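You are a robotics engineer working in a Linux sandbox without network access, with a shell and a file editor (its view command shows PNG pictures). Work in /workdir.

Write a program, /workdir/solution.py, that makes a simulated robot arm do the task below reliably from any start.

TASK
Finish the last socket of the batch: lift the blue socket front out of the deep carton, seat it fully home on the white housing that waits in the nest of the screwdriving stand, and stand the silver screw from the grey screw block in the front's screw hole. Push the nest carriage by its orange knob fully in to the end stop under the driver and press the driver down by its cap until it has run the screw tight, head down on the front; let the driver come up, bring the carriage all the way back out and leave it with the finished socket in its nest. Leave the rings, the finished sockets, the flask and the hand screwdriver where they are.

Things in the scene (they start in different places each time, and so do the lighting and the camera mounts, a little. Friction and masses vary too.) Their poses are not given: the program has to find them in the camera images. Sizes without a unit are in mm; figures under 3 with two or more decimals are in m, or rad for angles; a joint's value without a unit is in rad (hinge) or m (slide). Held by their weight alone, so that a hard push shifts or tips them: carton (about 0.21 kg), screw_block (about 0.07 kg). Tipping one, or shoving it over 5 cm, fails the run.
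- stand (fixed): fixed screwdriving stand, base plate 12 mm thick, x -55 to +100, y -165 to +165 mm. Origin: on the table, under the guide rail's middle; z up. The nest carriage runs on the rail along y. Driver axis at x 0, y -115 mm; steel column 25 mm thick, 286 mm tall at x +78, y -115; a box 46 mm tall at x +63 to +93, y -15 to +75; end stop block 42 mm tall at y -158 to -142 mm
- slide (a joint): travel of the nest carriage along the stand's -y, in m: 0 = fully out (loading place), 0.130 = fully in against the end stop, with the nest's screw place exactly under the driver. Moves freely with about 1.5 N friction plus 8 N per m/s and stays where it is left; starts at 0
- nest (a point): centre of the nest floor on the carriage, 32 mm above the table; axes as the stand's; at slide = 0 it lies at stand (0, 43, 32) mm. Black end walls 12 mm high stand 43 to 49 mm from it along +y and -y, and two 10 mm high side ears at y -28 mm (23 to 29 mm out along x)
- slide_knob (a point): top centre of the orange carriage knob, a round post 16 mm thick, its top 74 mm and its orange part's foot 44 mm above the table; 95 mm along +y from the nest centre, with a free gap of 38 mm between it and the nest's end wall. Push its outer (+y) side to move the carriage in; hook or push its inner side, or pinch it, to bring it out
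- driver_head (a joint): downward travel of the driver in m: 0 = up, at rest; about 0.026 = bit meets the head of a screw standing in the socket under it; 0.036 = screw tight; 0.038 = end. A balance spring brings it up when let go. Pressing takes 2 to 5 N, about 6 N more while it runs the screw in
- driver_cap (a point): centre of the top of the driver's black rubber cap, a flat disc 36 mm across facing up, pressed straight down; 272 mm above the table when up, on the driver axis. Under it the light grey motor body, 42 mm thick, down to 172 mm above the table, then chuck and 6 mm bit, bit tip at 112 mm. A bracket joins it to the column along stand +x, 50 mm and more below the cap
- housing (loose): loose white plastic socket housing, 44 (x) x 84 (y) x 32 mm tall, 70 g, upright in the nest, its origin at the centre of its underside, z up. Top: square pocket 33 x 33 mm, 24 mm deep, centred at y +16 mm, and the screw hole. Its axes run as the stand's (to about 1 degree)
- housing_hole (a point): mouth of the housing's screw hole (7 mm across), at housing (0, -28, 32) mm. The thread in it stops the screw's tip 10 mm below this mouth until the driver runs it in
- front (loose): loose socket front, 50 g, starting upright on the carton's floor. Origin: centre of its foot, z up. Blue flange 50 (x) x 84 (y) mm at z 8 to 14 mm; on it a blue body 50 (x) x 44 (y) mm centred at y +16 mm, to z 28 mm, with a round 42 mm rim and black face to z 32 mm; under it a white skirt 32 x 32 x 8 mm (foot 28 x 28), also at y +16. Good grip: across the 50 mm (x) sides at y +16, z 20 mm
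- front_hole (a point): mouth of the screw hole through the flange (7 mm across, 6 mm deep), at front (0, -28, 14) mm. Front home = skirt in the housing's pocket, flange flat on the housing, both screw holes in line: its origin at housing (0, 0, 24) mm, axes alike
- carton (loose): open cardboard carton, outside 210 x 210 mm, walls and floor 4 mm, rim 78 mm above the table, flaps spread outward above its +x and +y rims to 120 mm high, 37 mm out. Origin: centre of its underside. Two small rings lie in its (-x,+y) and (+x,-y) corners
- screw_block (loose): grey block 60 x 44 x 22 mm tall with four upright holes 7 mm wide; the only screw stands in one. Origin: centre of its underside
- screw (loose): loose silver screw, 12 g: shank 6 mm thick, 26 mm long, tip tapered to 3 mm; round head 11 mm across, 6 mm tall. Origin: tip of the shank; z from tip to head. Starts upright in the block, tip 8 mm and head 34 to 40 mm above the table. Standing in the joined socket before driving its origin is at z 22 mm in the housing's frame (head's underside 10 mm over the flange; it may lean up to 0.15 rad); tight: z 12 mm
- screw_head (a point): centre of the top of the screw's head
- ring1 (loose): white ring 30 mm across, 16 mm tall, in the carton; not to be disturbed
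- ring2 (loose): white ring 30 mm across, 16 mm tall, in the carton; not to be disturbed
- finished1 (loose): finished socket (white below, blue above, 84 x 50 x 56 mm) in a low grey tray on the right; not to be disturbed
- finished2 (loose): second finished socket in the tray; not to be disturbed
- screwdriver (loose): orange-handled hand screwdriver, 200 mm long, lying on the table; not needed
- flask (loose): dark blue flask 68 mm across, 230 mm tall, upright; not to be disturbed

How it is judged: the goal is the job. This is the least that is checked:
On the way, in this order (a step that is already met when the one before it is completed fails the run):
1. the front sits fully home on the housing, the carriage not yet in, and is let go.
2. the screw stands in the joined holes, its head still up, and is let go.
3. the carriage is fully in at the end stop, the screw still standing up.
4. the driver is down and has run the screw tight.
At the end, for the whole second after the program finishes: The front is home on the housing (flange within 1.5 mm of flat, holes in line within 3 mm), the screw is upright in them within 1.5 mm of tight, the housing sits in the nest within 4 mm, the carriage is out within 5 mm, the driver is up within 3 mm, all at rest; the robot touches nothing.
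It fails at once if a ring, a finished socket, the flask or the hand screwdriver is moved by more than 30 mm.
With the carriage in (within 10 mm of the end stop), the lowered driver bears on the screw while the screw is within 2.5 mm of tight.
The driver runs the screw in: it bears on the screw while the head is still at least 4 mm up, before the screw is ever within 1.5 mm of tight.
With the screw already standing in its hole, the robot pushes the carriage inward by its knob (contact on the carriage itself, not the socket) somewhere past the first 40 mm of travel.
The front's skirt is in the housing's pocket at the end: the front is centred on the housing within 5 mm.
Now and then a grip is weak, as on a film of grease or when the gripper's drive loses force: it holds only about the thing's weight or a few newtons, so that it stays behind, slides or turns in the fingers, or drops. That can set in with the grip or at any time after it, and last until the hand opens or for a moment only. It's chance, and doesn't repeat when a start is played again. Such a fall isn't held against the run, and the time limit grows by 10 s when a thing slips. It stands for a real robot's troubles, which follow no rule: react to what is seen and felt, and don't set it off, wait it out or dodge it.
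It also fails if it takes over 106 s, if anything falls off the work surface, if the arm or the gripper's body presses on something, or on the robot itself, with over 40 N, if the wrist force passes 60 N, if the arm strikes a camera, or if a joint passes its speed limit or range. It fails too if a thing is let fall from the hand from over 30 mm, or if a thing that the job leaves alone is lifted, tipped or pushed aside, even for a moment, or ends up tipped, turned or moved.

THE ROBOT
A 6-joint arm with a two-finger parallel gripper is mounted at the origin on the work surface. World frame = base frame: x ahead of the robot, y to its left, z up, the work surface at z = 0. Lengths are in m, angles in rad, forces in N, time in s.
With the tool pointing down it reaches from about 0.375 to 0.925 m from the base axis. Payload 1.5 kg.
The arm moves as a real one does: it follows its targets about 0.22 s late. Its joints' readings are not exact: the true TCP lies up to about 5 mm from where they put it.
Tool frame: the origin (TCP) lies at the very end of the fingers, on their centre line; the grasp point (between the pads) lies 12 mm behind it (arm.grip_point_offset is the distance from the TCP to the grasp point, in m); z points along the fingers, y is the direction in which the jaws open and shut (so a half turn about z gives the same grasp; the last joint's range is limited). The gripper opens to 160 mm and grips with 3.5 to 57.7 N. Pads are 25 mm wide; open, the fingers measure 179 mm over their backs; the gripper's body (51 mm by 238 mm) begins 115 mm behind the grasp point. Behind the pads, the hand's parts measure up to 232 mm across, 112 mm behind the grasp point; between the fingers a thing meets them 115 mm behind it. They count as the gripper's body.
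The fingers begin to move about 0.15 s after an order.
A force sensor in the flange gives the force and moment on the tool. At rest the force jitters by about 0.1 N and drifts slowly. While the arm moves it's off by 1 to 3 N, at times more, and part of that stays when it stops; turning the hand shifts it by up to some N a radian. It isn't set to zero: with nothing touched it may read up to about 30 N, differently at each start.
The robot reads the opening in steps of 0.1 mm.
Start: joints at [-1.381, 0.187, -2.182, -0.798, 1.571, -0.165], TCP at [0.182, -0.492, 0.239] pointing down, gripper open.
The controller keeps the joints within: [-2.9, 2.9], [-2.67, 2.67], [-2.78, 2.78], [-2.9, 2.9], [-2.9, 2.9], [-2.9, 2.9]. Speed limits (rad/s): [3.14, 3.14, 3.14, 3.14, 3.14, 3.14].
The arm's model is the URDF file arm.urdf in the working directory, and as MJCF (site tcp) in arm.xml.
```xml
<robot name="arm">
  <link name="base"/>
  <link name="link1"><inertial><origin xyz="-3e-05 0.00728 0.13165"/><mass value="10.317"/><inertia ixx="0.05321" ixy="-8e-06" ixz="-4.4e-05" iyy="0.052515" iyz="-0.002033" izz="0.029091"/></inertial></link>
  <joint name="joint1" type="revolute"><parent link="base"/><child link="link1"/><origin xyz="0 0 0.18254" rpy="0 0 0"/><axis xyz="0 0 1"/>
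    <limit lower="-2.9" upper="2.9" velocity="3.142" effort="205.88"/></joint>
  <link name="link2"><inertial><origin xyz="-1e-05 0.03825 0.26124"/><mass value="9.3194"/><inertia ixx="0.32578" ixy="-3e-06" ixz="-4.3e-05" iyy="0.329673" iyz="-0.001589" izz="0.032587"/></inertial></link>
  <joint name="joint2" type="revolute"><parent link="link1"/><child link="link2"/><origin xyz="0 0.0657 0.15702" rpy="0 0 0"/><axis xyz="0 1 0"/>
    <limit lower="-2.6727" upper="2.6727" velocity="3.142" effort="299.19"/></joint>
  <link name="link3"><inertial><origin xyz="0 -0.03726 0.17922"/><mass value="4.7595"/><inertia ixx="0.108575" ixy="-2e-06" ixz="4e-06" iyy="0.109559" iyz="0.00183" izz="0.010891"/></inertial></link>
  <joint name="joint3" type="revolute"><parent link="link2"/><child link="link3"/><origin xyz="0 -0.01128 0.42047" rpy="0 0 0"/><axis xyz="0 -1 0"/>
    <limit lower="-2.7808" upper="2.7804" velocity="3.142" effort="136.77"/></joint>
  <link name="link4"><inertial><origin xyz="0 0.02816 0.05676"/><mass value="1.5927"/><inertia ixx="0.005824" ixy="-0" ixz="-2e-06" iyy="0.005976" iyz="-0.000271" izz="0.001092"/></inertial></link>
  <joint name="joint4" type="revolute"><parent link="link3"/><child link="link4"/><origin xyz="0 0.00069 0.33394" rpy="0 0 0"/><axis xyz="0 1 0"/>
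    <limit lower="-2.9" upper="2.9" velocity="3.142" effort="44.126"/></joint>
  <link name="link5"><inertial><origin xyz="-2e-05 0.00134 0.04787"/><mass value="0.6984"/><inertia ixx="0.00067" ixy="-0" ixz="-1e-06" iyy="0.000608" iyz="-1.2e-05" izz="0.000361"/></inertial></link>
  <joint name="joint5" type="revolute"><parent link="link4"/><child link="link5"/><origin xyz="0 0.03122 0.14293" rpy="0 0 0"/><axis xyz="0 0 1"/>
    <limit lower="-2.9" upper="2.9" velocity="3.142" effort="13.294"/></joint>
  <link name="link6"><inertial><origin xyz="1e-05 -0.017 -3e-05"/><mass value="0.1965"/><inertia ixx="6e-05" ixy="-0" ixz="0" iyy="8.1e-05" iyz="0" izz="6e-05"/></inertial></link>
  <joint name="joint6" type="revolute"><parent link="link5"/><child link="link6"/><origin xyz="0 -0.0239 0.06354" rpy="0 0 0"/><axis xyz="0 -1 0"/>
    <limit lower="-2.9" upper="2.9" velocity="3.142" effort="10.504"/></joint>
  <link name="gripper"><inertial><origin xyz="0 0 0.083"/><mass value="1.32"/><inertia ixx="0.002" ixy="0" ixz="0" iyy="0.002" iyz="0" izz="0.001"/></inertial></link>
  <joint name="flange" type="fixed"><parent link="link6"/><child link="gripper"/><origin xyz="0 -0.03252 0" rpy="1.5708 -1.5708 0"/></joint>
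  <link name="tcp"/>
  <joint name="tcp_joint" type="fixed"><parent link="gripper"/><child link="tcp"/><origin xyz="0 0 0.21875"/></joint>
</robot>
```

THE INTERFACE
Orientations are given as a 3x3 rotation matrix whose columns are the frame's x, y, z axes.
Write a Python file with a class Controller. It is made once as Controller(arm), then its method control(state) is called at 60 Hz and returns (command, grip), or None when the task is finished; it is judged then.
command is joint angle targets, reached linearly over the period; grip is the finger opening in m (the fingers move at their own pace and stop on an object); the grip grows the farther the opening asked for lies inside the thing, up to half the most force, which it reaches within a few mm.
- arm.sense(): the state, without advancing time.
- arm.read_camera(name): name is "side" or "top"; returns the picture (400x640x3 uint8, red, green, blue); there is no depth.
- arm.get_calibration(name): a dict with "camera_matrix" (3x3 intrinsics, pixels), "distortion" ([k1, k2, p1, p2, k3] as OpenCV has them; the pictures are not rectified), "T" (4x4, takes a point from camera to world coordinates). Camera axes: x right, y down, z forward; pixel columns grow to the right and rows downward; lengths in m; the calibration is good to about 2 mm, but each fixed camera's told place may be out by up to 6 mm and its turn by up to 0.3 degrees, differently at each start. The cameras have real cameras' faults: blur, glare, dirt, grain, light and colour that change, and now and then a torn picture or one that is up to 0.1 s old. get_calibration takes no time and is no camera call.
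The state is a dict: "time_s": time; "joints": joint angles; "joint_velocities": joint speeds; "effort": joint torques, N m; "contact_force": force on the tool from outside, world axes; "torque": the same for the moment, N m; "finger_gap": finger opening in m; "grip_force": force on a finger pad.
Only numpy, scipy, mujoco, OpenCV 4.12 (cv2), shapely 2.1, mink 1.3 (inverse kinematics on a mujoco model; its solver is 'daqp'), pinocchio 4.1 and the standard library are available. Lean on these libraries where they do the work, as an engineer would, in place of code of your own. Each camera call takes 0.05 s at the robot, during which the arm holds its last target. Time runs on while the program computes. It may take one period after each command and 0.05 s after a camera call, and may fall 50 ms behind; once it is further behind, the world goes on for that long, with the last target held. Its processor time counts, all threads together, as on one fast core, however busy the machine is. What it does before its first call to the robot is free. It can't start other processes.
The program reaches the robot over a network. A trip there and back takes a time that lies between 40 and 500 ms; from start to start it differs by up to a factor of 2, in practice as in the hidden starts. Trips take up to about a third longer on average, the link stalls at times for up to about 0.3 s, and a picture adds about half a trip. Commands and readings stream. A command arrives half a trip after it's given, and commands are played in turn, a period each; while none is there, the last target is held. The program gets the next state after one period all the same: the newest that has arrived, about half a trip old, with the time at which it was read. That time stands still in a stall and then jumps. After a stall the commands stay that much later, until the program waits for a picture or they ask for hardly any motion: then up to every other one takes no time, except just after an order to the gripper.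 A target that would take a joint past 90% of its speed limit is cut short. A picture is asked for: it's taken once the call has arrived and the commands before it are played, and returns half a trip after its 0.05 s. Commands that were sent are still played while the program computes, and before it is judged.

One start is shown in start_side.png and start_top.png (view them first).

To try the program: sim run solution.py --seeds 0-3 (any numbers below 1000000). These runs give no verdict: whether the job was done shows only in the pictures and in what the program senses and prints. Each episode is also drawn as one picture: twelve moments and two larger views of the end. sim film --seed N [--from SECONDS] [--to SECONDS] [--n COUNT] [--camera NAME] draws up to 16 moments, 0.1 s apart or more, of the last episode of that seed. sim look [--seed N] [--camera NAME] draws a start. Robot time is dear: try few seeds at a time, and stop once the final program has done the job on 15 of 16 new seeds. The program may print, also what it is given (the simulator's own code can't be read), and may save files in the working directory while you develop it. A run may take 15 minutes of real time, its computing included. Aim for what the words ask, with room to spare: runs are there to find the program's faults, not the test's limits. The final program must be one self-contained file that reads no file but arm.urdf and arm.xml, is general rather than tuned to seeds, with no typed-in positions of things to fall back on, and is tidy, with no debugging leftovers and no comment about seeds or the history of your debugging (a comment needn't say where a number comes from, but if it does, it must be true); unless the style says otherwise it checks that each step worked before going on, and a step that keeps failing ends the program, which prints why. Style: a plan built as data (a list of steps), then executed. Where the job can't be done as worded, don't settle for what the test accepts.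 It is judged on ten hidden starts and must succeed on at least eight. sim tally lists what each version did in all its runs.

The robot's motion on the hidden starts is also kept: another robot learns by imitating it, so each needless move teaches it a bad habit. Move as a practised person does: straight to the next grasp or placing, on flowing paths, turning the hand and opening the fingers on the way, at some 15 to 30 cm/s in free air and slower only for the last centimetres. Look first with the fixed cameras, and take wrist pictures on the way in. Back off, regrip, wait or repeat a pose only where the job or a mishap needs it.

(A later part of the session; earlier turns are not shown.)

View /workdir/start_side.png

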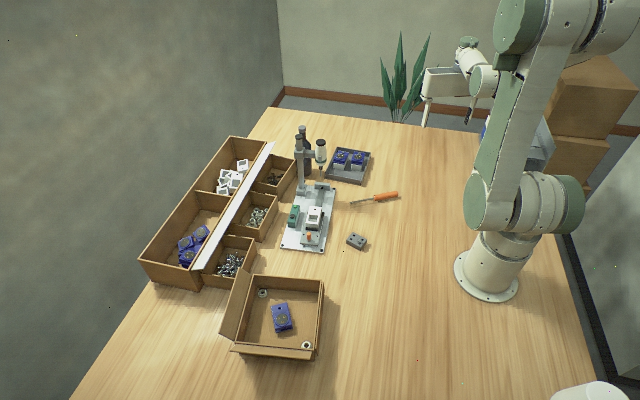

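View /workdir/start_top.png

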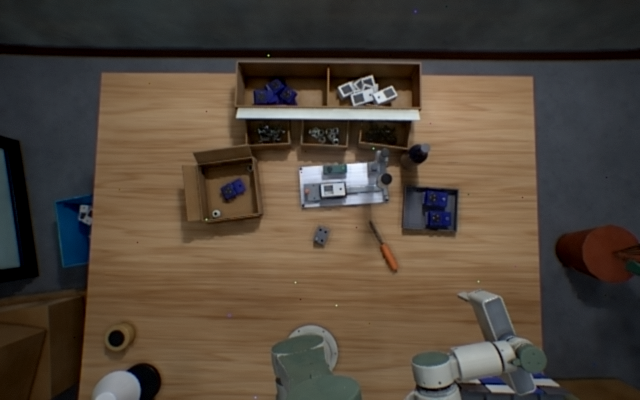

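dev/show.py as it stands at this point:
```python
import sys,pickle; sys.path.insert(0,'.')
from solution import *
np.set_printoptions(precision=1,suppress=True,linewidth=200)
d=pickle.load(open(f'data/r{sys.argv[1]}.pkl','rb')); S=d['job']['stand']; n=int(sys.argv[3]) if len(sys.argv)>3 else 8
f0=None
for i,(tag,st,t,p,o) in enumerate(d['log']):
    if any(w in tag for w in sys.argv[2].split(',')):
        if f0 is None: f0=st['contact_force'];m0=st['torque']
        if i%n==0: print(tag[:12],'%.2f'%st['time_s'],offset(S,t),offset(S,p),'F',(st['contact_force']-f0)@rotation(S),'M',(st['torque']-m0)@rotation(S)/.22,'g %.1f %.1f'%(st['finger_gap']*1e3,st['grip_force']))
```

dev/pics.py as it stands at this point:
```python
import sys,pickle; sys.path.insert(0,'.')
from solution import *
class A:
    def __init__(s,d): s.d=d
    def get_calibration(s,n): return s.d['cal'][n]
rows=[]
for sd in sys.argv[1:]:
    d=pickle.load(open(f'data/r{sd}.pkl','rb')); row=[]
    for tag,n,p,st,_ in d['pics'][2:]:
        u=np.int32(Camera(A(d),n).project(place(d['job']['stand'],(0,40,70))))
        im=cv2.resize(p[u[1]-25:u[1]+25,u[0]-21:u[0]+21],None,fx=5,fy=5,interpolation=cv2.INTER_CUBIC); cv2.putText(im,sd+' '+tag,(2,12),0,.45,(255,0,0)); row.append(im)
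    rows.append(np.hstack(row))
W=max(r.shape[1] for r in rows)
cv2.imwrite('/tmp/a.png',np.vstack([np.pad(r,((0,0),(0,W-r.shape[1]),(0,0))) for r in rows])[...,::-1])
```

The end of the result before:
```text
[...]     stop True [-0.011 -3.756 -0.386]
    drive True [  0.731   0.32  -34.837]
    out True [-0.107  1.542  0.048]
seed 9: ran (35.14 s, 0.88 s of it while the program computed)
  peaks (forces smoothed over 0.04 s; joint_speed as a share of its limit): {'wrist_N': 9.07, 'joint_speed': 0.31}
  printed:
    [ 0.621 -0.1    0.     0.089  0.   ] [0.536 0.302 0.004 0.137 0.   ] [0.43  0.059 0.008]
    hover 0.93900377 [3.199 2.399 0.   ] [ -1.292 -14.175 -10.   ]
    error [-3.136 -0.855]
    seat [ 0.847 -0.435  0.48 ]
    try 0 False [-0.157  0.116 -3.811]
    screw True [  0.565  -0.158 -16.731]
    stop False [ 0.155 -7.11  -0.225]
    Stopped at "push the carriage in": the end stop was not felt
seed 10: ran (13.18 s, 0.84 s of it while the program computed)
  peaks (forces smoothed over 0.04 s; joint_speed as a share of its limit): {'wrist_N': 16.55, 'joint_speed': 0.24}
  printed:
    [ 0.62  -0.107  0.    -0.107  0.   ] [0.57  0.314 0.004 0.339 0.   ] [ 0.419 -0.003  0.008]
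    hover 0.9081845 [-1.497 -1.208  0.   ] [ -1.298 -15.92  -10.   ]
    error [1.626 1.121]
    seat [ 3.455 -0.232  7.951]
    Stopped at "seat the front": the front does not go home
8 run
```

```bash
cd /workdir; python dev/show.py 6 seat 8; python dev/show.py 10 seat 8; python dev/show.py 9 push 20 | tail -22;  python dev/show.py 4 stand 10 | tail -42; python dev/pics.py 2 4 6 8 9 10; python dev/t6b.py 2>/dev/null
```

View /tmp/a.png

```text
seat the fro 9.55 [-1.4 52.9 81.9] [-1.4 53.1 82.1] F [-0.3 -0.2  0.1] M [-0.1  0.   0. ] g 49.9 28.8
seat the fro 9.69 [-0.3 48.2 79.9] [-1.4 53.1 82. ] F [ 0.  -0.2  0.2] M [-0.1  0.   0. ] g 49.9 28.8
seat the fro 9.81 [ 0.  46.7 75.6] [-1.5 53.1 82. ] F [ 0.3 -0.1  0.6] M [0. 0. 0.] g 49.9 28.8
seat the fro 9.94 [ 0.  46.7 75. ] [-1.1 51.4 81.2] F [-0.7  1.   0.1] M [ 0.2  0.1 -0.1] g 49.9 28.8
seat the fro 10.07 [ 0.  46.7 73.9] [ 0.6 47.9 79.3] F [-2.8  2.8  9.1] M [ 2.   3.  -0.2] g 49.9 28.8
seat the fro 10.22 [ 0.  46.7 72.8] [ 0.3 47.5 76. ] F [0.1 0.6 1. ] M [ 0.9 -0.3  0.1] g 49.9 28.9
seat the fro 10.35 [ 0.  46.7 71.8] [ 0.2 47.  74.6] F [-1.4  1.9  2.1] M [ 1.3  0.9 -0. ] g 49.9 28.8
seat the fro 10.48 [ 0.  46.7 70.7] [ 0.6 46.3 74.2] F [-1.8  2.2  5.3] M [ 0.8  1.9 -0.3] g 49.9 28.9
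seat the fro 10.62 [ 0.  46.7 70.2] [ 1.1 45.7 73.9] F [-2.6  1.6  8.7] M [ 0.1  2.8 -0.4] g 49.9 28.8
seat the fro 10.75 [ 0.  46.7 69.7] [ 1.6 45.2 73.6] F [-3.3  1.3  9.8] M [-0.4  2.9 -0.3] g 49.9 28.8
seat the fro 10.88 [ 0.  46.7 69.2] [ 1.7 45.3 73. ] F [-3.   2.  10.1] M [-0.2  2.9 -0.3] g 49.9 28.9
seat the fro 11.02 [ 0.  46.7 68.7] [ 1.8 45.3 72.4] F [-3.3  1.7 10. ] M [-0.2  2.7 -0.1] g 49.9 28.9
seat the fro 11.15 [ 0.  46.7 68.1] [ 1.8 45.2 71.9] F [-2.4  1.5  9.6] M [-0.4  2.4 -0.1] g 49.9 28.8
seat the fro 11.28 [ 0.  46.7 67.7] [ 1.8 45.2 71.5] F [-2.9  1.5 10.3] M [-0.4  2.7 -0.1] g 49.9 28.9
seat the fro 11.43 [ 0.  46.7 67.2] [ 1.8 45.2 70.9] F [-3.3  1.5 10.6] M [-0.4  2.8 -0.1] g 49.9 28.9
seat the fro 11.55 [ 0.  46.7 66.8] [ 1.9 44.8 70.7] F [-5.2  1.7 15. ] M [-0.   5.8 -0.3] g 49.9 28.9
seat the fro 11.69 [ 0.  46.7 66.7] [ 1.9 44.2 70.7] F [-7.5  0.9 18.9] M [ 0.1  9.2 -0.5] g 49.9 28.9
seat the fro 9.89 [-1.5 57.7 82. ] [-1.5 57.8 82.1] F [-0.4  0.5  0.4] M [0.1 0.  0.1] g 49.9 28.8
seat the fro 10.04 [-0.3 58.7 78.7] [-1.5 57.7 82. ] F [-0.5  0.7  0.3] M [0.1 0.1 0.1] g 49.9 28.8
seat the fro 10.18 [ 0.  58.9 75.5] [-1.5 57.7 82. ] F [-0.4  0.5  0.3] M [ 0.1  0.  -0. ] g 49.9 28.8
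seat the fro 10.31 [ 0.  58.9 74.7] [-0.7 57.6 81.4] F [-0.5  0.5  0.7] M [ 0.1  0.1 -0. ] g 49.9 28.8
seat the fro 10.44 [ 0.  58.9 73.6] [-0.3 57.6 77.5] F [ 0.3 -0.6 -0.1] M [0.  0.  0.1] g 49.9 28.8
seat the fro 10.56 [ 0.  58.9 72.6] [-0.5 58.2 75.3] F [ 0.  -0.3  0.4] M [0.1 0.1 0.1] g 49.9 28.8
seat the fro 10.70 [ 0.  58.9 71.5] [ 0.1 58.6 74.6] F [-0.3  0.1  0.6] M [0.1 0.1 0.1] g 49.9 28.8
seat the fro 10.83 [ 0.  58.9 70.5] [ 0.8 58.7 74.2] F [-1.6 -0.3  5.7] M [0.3 1.9 0.1] g 49.9 28.8
seat the fro 10.97 [ 0.  58.9 70.2] [ 1.7 58.7 74.1] F [-2.8  0.3 10.1] M [0.6 3.3 0.2] g 49.9 28.8
seat the fro 11.11 [ 0.  58.9 70.1] [ 2.6 58.7 74. ] F [-4.6  0.1 14.5] M [1.  5.  0.3] g 49.9 28.8
seat the fro 11.23 [ 0.  58.9 70. ] [ 3.2 58.7 74. ] F [-3.9 -0.  15.2] M [1.  4.8 0.2] g 49.9 28.9
push the car 26.31 [  0.   33.  107.1] [-0.1 14.9 81.8] F [ 0.5 -0.  -1.4] M [ 0.3  0.1 -0.1] g 26.0 0.0
push the car 26.64 [  0.  117.1 102.7] [  1.1  17.8 103.1] F [-0.1 -0.1 -0.1] M [-0.1 -0.  -0. ] g 25.2 0.0
push the car 26.97 [ -0.  169.   88.4] [ -0.2  73.4 104.1] F [ 1.4 -1.1 -0.7] M [ 0.1  0.  -0. ] g 0.5 0.0
push the car 27.30 [ -0.  163.7  54.2] [  0.8 152.  100.3] F [1.1 1.4 0.3] M [ 0.7  0.  -0. ] g 0.5 0.0
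push the car 27.64 [  0.  129.9  54. ] [ -1.3 168.8  62.7] F [-0.2  0.  -1.7] M [ 0.3  0.  -0.1] g 0.5 0.0
push the car 27.98 [ 0.  89.9 54. ] [  0.6 149.4  55.1] F [-1.5  3.7  0.5] M [5.  0.7 0. ] g 0.5 2.6
push the car 28.31 [ 0.  49.9 54. ] [  0.6 108.8  54.7] F [1.4 3.4 0.4] M [ 2.7 -0.1  0. ] g 0.5 1.2
push the car 28.62 [ 0. 34. 54.] [ 0.5 71.  54.3] F [1.1 2.4 0.9] M [ 2.7 -1.   0.1] g 0.5 1.3
push the car 28.98 [-0.  30.7 54. ] [-0.3 37.4 53.7] F [ 1.8  1.9 -0.1] M [ 1.5 -1.7  0.1] g 0.5 0.9
push the car 29.31 [-0.  28.2 54. ] [-0.4 32.6 53.7] F [ 0.6  2.4 -0.6] M [ 1.9 -0.9  0.1] g 0.5 0.9
push the car 29.63 [-0.  24.9 54. ] [-0.4 29.4 53.7] F [ 0.4  1.7 -0.2] M [ 2.  -0.3 -0.1] g 0.5 0.8
push the car 29.98 [-0.  21.6 54. ] [-0.4 26.  53.7] F [-0.2  2.3 -1.3] M [ 1.9  0.3 -0. ] g 0.5 0.7
push the car 30.31 [-0.  18.5 54. ] [-0.3 22.7 53.7] F [-0.4  2.5 -1.5] M [ 2.   0.8 -0. ] g 0.5 0.7
push the car 30.63 [-0.  18.5 54. ] [ 0.1 21.4 53.8] F [-2.5  6.5  1.3] M [ 6.5  3.1 -0.1] g 0.5 2.7
push the car 30.97 [-0.  18.5 54. ] [ 0.2 21.4 53.8] F [-3.6  8.3  2.9] M [ 8.   3.8 -0.1] g 0.5 3.3
push the car 31.31 [-0.  18.5 54. ] [ 0.2 21.4 53.8] F [-3.9  8.3  2.6] M [ 8.   3.8 -0.1] g 0.5 3.3
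push the car 31.64 [-0.  18.5 54. ] [ 0.2 21.4 53.8] F [-3.9  8.3  2.8] M [ 8.   3.9 -0.1] g 0.5 3.3
push the car 31.98 [-0.  18.5 54. ] [ 0.2 21.4 53.8] F [-4.   8.3  2.9] M [ 8.   3.9 -0.1] g 0.5 3.3
push the car 32.29 [-0.  18.5 54. ] [ 0.2 21.4 53.8] F [-3.6  8.3  2.8] M [ 8.   3.8 -0.1] g 0.5 3.3
push the car 32.64 [-0.  18.5 54. ] [ 0.2 21.4 53.8] F [-3.6  8.6  3.2] M [ 8.   3.9 -0.1] g 0.5 3.3
push the car 32.98 [-0.  18.5 54. ] [ 0.2 21.4 53.8] F [-3.7  8.5  2.9] M [ 8.   3.9 -0.1] g 0.5 3.3
push the car 33.31 [-0.  18.5 54. ] [ 0.2 21.4 53.8] F [-3.6  8.1  3. ] M [ 8.   3.9 -0.1] g 0.5 3.3
stand the sc 20.86 [ 0.  15.  94.4] [-0.1 15.1 95.5] F [-0.8 -0.2  0.1] M [-0.1  0.1  0.1] g 9.6 28.9
stand the sc 21.02 [ 0.  15.  93.7] [-0.  15.  95.2] F [-1.8 -0.4 -0.1] M [0.  0.2 0.1] g 9.6 28.8
stand the sc 21.19 [ 0.  15.  93.1] [-0.  15.  94.6] F [-1.7 -0.2  0.2] M [-0.1  0.2  0.1] g 9.6 28.8
stand the sc 21.35 [ 0.  15.  92.4] [ 0.  15.  93.9] F [-1.1 -0.6  0.1] M [-0.1  0.2  0.1] g 9.6 28.8
stand the sc 21.52 [ 0.  15.  91.7] [ 0.1 15.  93.3] F [-1.2 -0.3  0.3] M [0.  0.2 0.1] g 9.6 28.8
stand the sc 21.69 [ 0.  15.  91.1] [ 0.2 14.9 92.7] F [-1.2 -0.1  0.8] M [0.  0.2 0.1] g 9.6 28.8
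stand the sc 21.86 [ 0.  15.  90.4] [ 0.3 14.9 92.1] F [-1.1  0.3  0.2] M [0.  0.2 0.1] g 9.6 28.8
stand the sc 22.02 [ 0.  15.  89.7] [ 0.4 14.9 91.5] F [-0.8  0.3  0.8] M [0.  0.1 0.1] g 9.6 28.9
stand the sc 22.19 [ 0.  15.  89.2] [ 0.6 14.9 91. ] F [-0.7  0.1  2.1] M [0.1 0.5 0.1] g 9.6 28.8
stand the sc 22.36 [ 0.  15.  90.9] [ 0.8 14.9 90.6] F [-1.1  0.2  4.3] M [0.2 1.1 0.1] g 9.6 28.8
stand the sc 22.52 [-0.  17.  94.9] [ 0.9 14.9 90.3] F [-1.8  0.2  6.2] M [0.2 1.5 0.1] g 9.6 28.8
stand the sc 22.69 [-0. 18. 95.] [ 0.3 15.  90.6] F [ 0.4 -0.3  1.6] M [ 0.  -0.7  0. ] g 9.6 28.8
stand the sc 22.86 [-0. 18. 95.] [-0.7 15.7 93.1] F [-0.9 -1.2 -0.5] M [-0.2 -0.   0.1] g 9.6 28.9
stand the sc 23.02 [-0. 18. 95.] [-0.8 17.3 94.1] F [ 0.1 -0.3 -0.4] M [-0.1 -0.   0.1] g 9.6 28.8
stand the sc 23.19 [-0. 18. 95.] [-0.7 17.8 94.4] F [-0.5 -0.7 -0.2] M [-0.1  0.   0.1] g 9.6 28.9
stand the sc 23.36 [-0.  18.  94.5] [-0.2 17.9 94.8] F [-0.8 -0.8  0.1] M [-0.1  0.1  0.1] g 9.6 28.8
stand the sc 23.52 [-0.  18.  93.8] [-0.1 18.  94.9] F [-0.8 -0.9  0. ] M [-0.1  0.1  0. ] g 9.6 28.9
stand the sc 23.69 [-0.  18.  93.1] [-0.1 18.  94.9] F [-0.9 -1.1 -0.4] M [-0.1  0.1  0.1] g 9.6 28.8
stand the sc 23.86 [-0.  18.  92.6] [ 0.1 18.  94.4] F [-0.6 -0.8 -0.1] M [-0.1  0.1  0.1] g 9.6 28.9
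stand the sc 24.02 [-0.  18.  91.9] [ 0.1 18.  93.5] F [-0.8 -0.6  0. ] M [-0.   0.1  0.1] g 9.6 28.8
stand the sc 24.19 [ 0.  18.  91.3] [ 0.2 18.  92.8] F [-0.4 -0.7  0.1] M [-0.1  0.1  0.1] g 9.6 28.8
stand the sc 24.36 [ 0.  18.  90.6] [ 0.3 18.  92.3] F [-0.7 -0.5 -0.3] M [-0.   0.1  0.1] g 9.6 28.8
stand the sc 24.50 [ 0.  18.  89.9] [ 0.4 18.  91.7] F [-0.7 -0.3 -0.3] M [-0.   0.1  0.1] g 9.6 28.9
stand the sc 24.68 [ 0.  18.  89.3] [ 0.2 18.  90.9] F [-0.6  0.  -0.2] M [-0.   0.1  0. ] g 9.6 28.9
stand the sc 24.85 [ 0.  18.  88.6] [ 0.1 18.  90.2] F [-0.3 -0.1  0.2] M [-0.1  0.   0. ] g 9.6 28.9
stand the sc 25.02 [ 0. 18. 88.] [ 0.1 18.  89.5] F [-0.3 -0.6 -0. ] M [-0.1 -0.   0.1] g 9.6 28.9
stand the sc 25.19 [ 0. 18. 88.] [ 0.  18.  88.8] F [-0.2 -0.2  0. ] M [-0.  -0.1  0.1] g 9.6 28.8
stand the sc 25.36 [ 0.  18.  87.7] [-0.  18.  88.1] F [-0.7 -0.6  0. ] M [-0.  -0.   0.1] g 9.6 28.9
stand the sc 25.52 [ 0.  18.  86.4] [-0. 18. 88.] F [-0.6 -0.8 -0.5] M [-0.1  0.   0.1] g 9.6 28.9
stand the sc 25.68 [ 0.  18.  85.1] [ 0.1 18.  87.8] F [-0.5 -0.5  0.1] M [-0.1  0.   0. ] g 9.6 28.9
stand the sc 25.86 [ 0.  18.  83.7] [-0.  18.  86.5] F [-0.3 -0.6  0.4] M [-0.  -0.1  0. ] g 9.6 28.9
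stand the sc 25.98 [ 0.  18.  82.4] [-0.  18.  85.6] F [-0.6 -0.1  0.6] M [ 0. -0.  0.] g 9.6 28.8
stand the sc 26.19 [ 0.  18.  81.1] [ 0. 18. 84.] F [ 0.2 -0.3  0.1] M [ 0.  -0.2  0. ] g 9.6 28.8
stand the sc 26.34 [ 0.  18.  79.7] [ 0.2 18.  83.3] F [-0.2 -0.  -0.1] M [-0.  -0.4  0.1] g 9.6 28.8
stand the sc 26.52 [ 0.  18.  78.4] [ 0.2 18.  81.9] F [-0.1 -0.9 -0.2] M [-0.1 -0.8  0.1] g 9.6 28.8
stand the sc 26.69 [ 0.  18.  77.1] [ 0.3 18.  80.7] F [ 0.4 -0.3  0.5] M [-0.1 -1.1  0.1] g 9.6 28.8
stand the sc 26.86 [ 0.  18.  75.8] [ 0.3 18.  79.3] F [ 0.5 -0.4  0.6] M [-0.  -1.3  0. ] g 9.6 28.8
stand the sc 27.02 [ 0.  18.  74.5] [ 0.2 18.  78. ] F [ 0.2 -0.5  0.5] M [ 0.  -1.6  0.1] g 9.6 28.8
stand the sc 27.19 [ 0.  18.  74.5] [ 0.2 18.  76.7] F [0.9 0.4 1.1] M [-0.  -1.8  0.1] g 9.6 28.9
stand the sc 27.34 [ 0.  18.  74.5] [ 0.2 18.1 75.5] F [ 1.6 -0.4  1.3] M [-0.  -2.   0.1] g 9.6 28.9
stand the sc 27.52 [ 0.  18.  75.3] [ 0.5 17.9 75.2] F [-0.3 -0.2  4.6] M [ 0.1 -0.2  0. ] g 9.6 28.9
stand the sc 27.68 [ 0.  18.  75.3] [ 0.5 17.9 75.2] F [ 0.1 -0.5  4.9] M [ 0.1 -0.3  0.1] g 9.8 12.3
```

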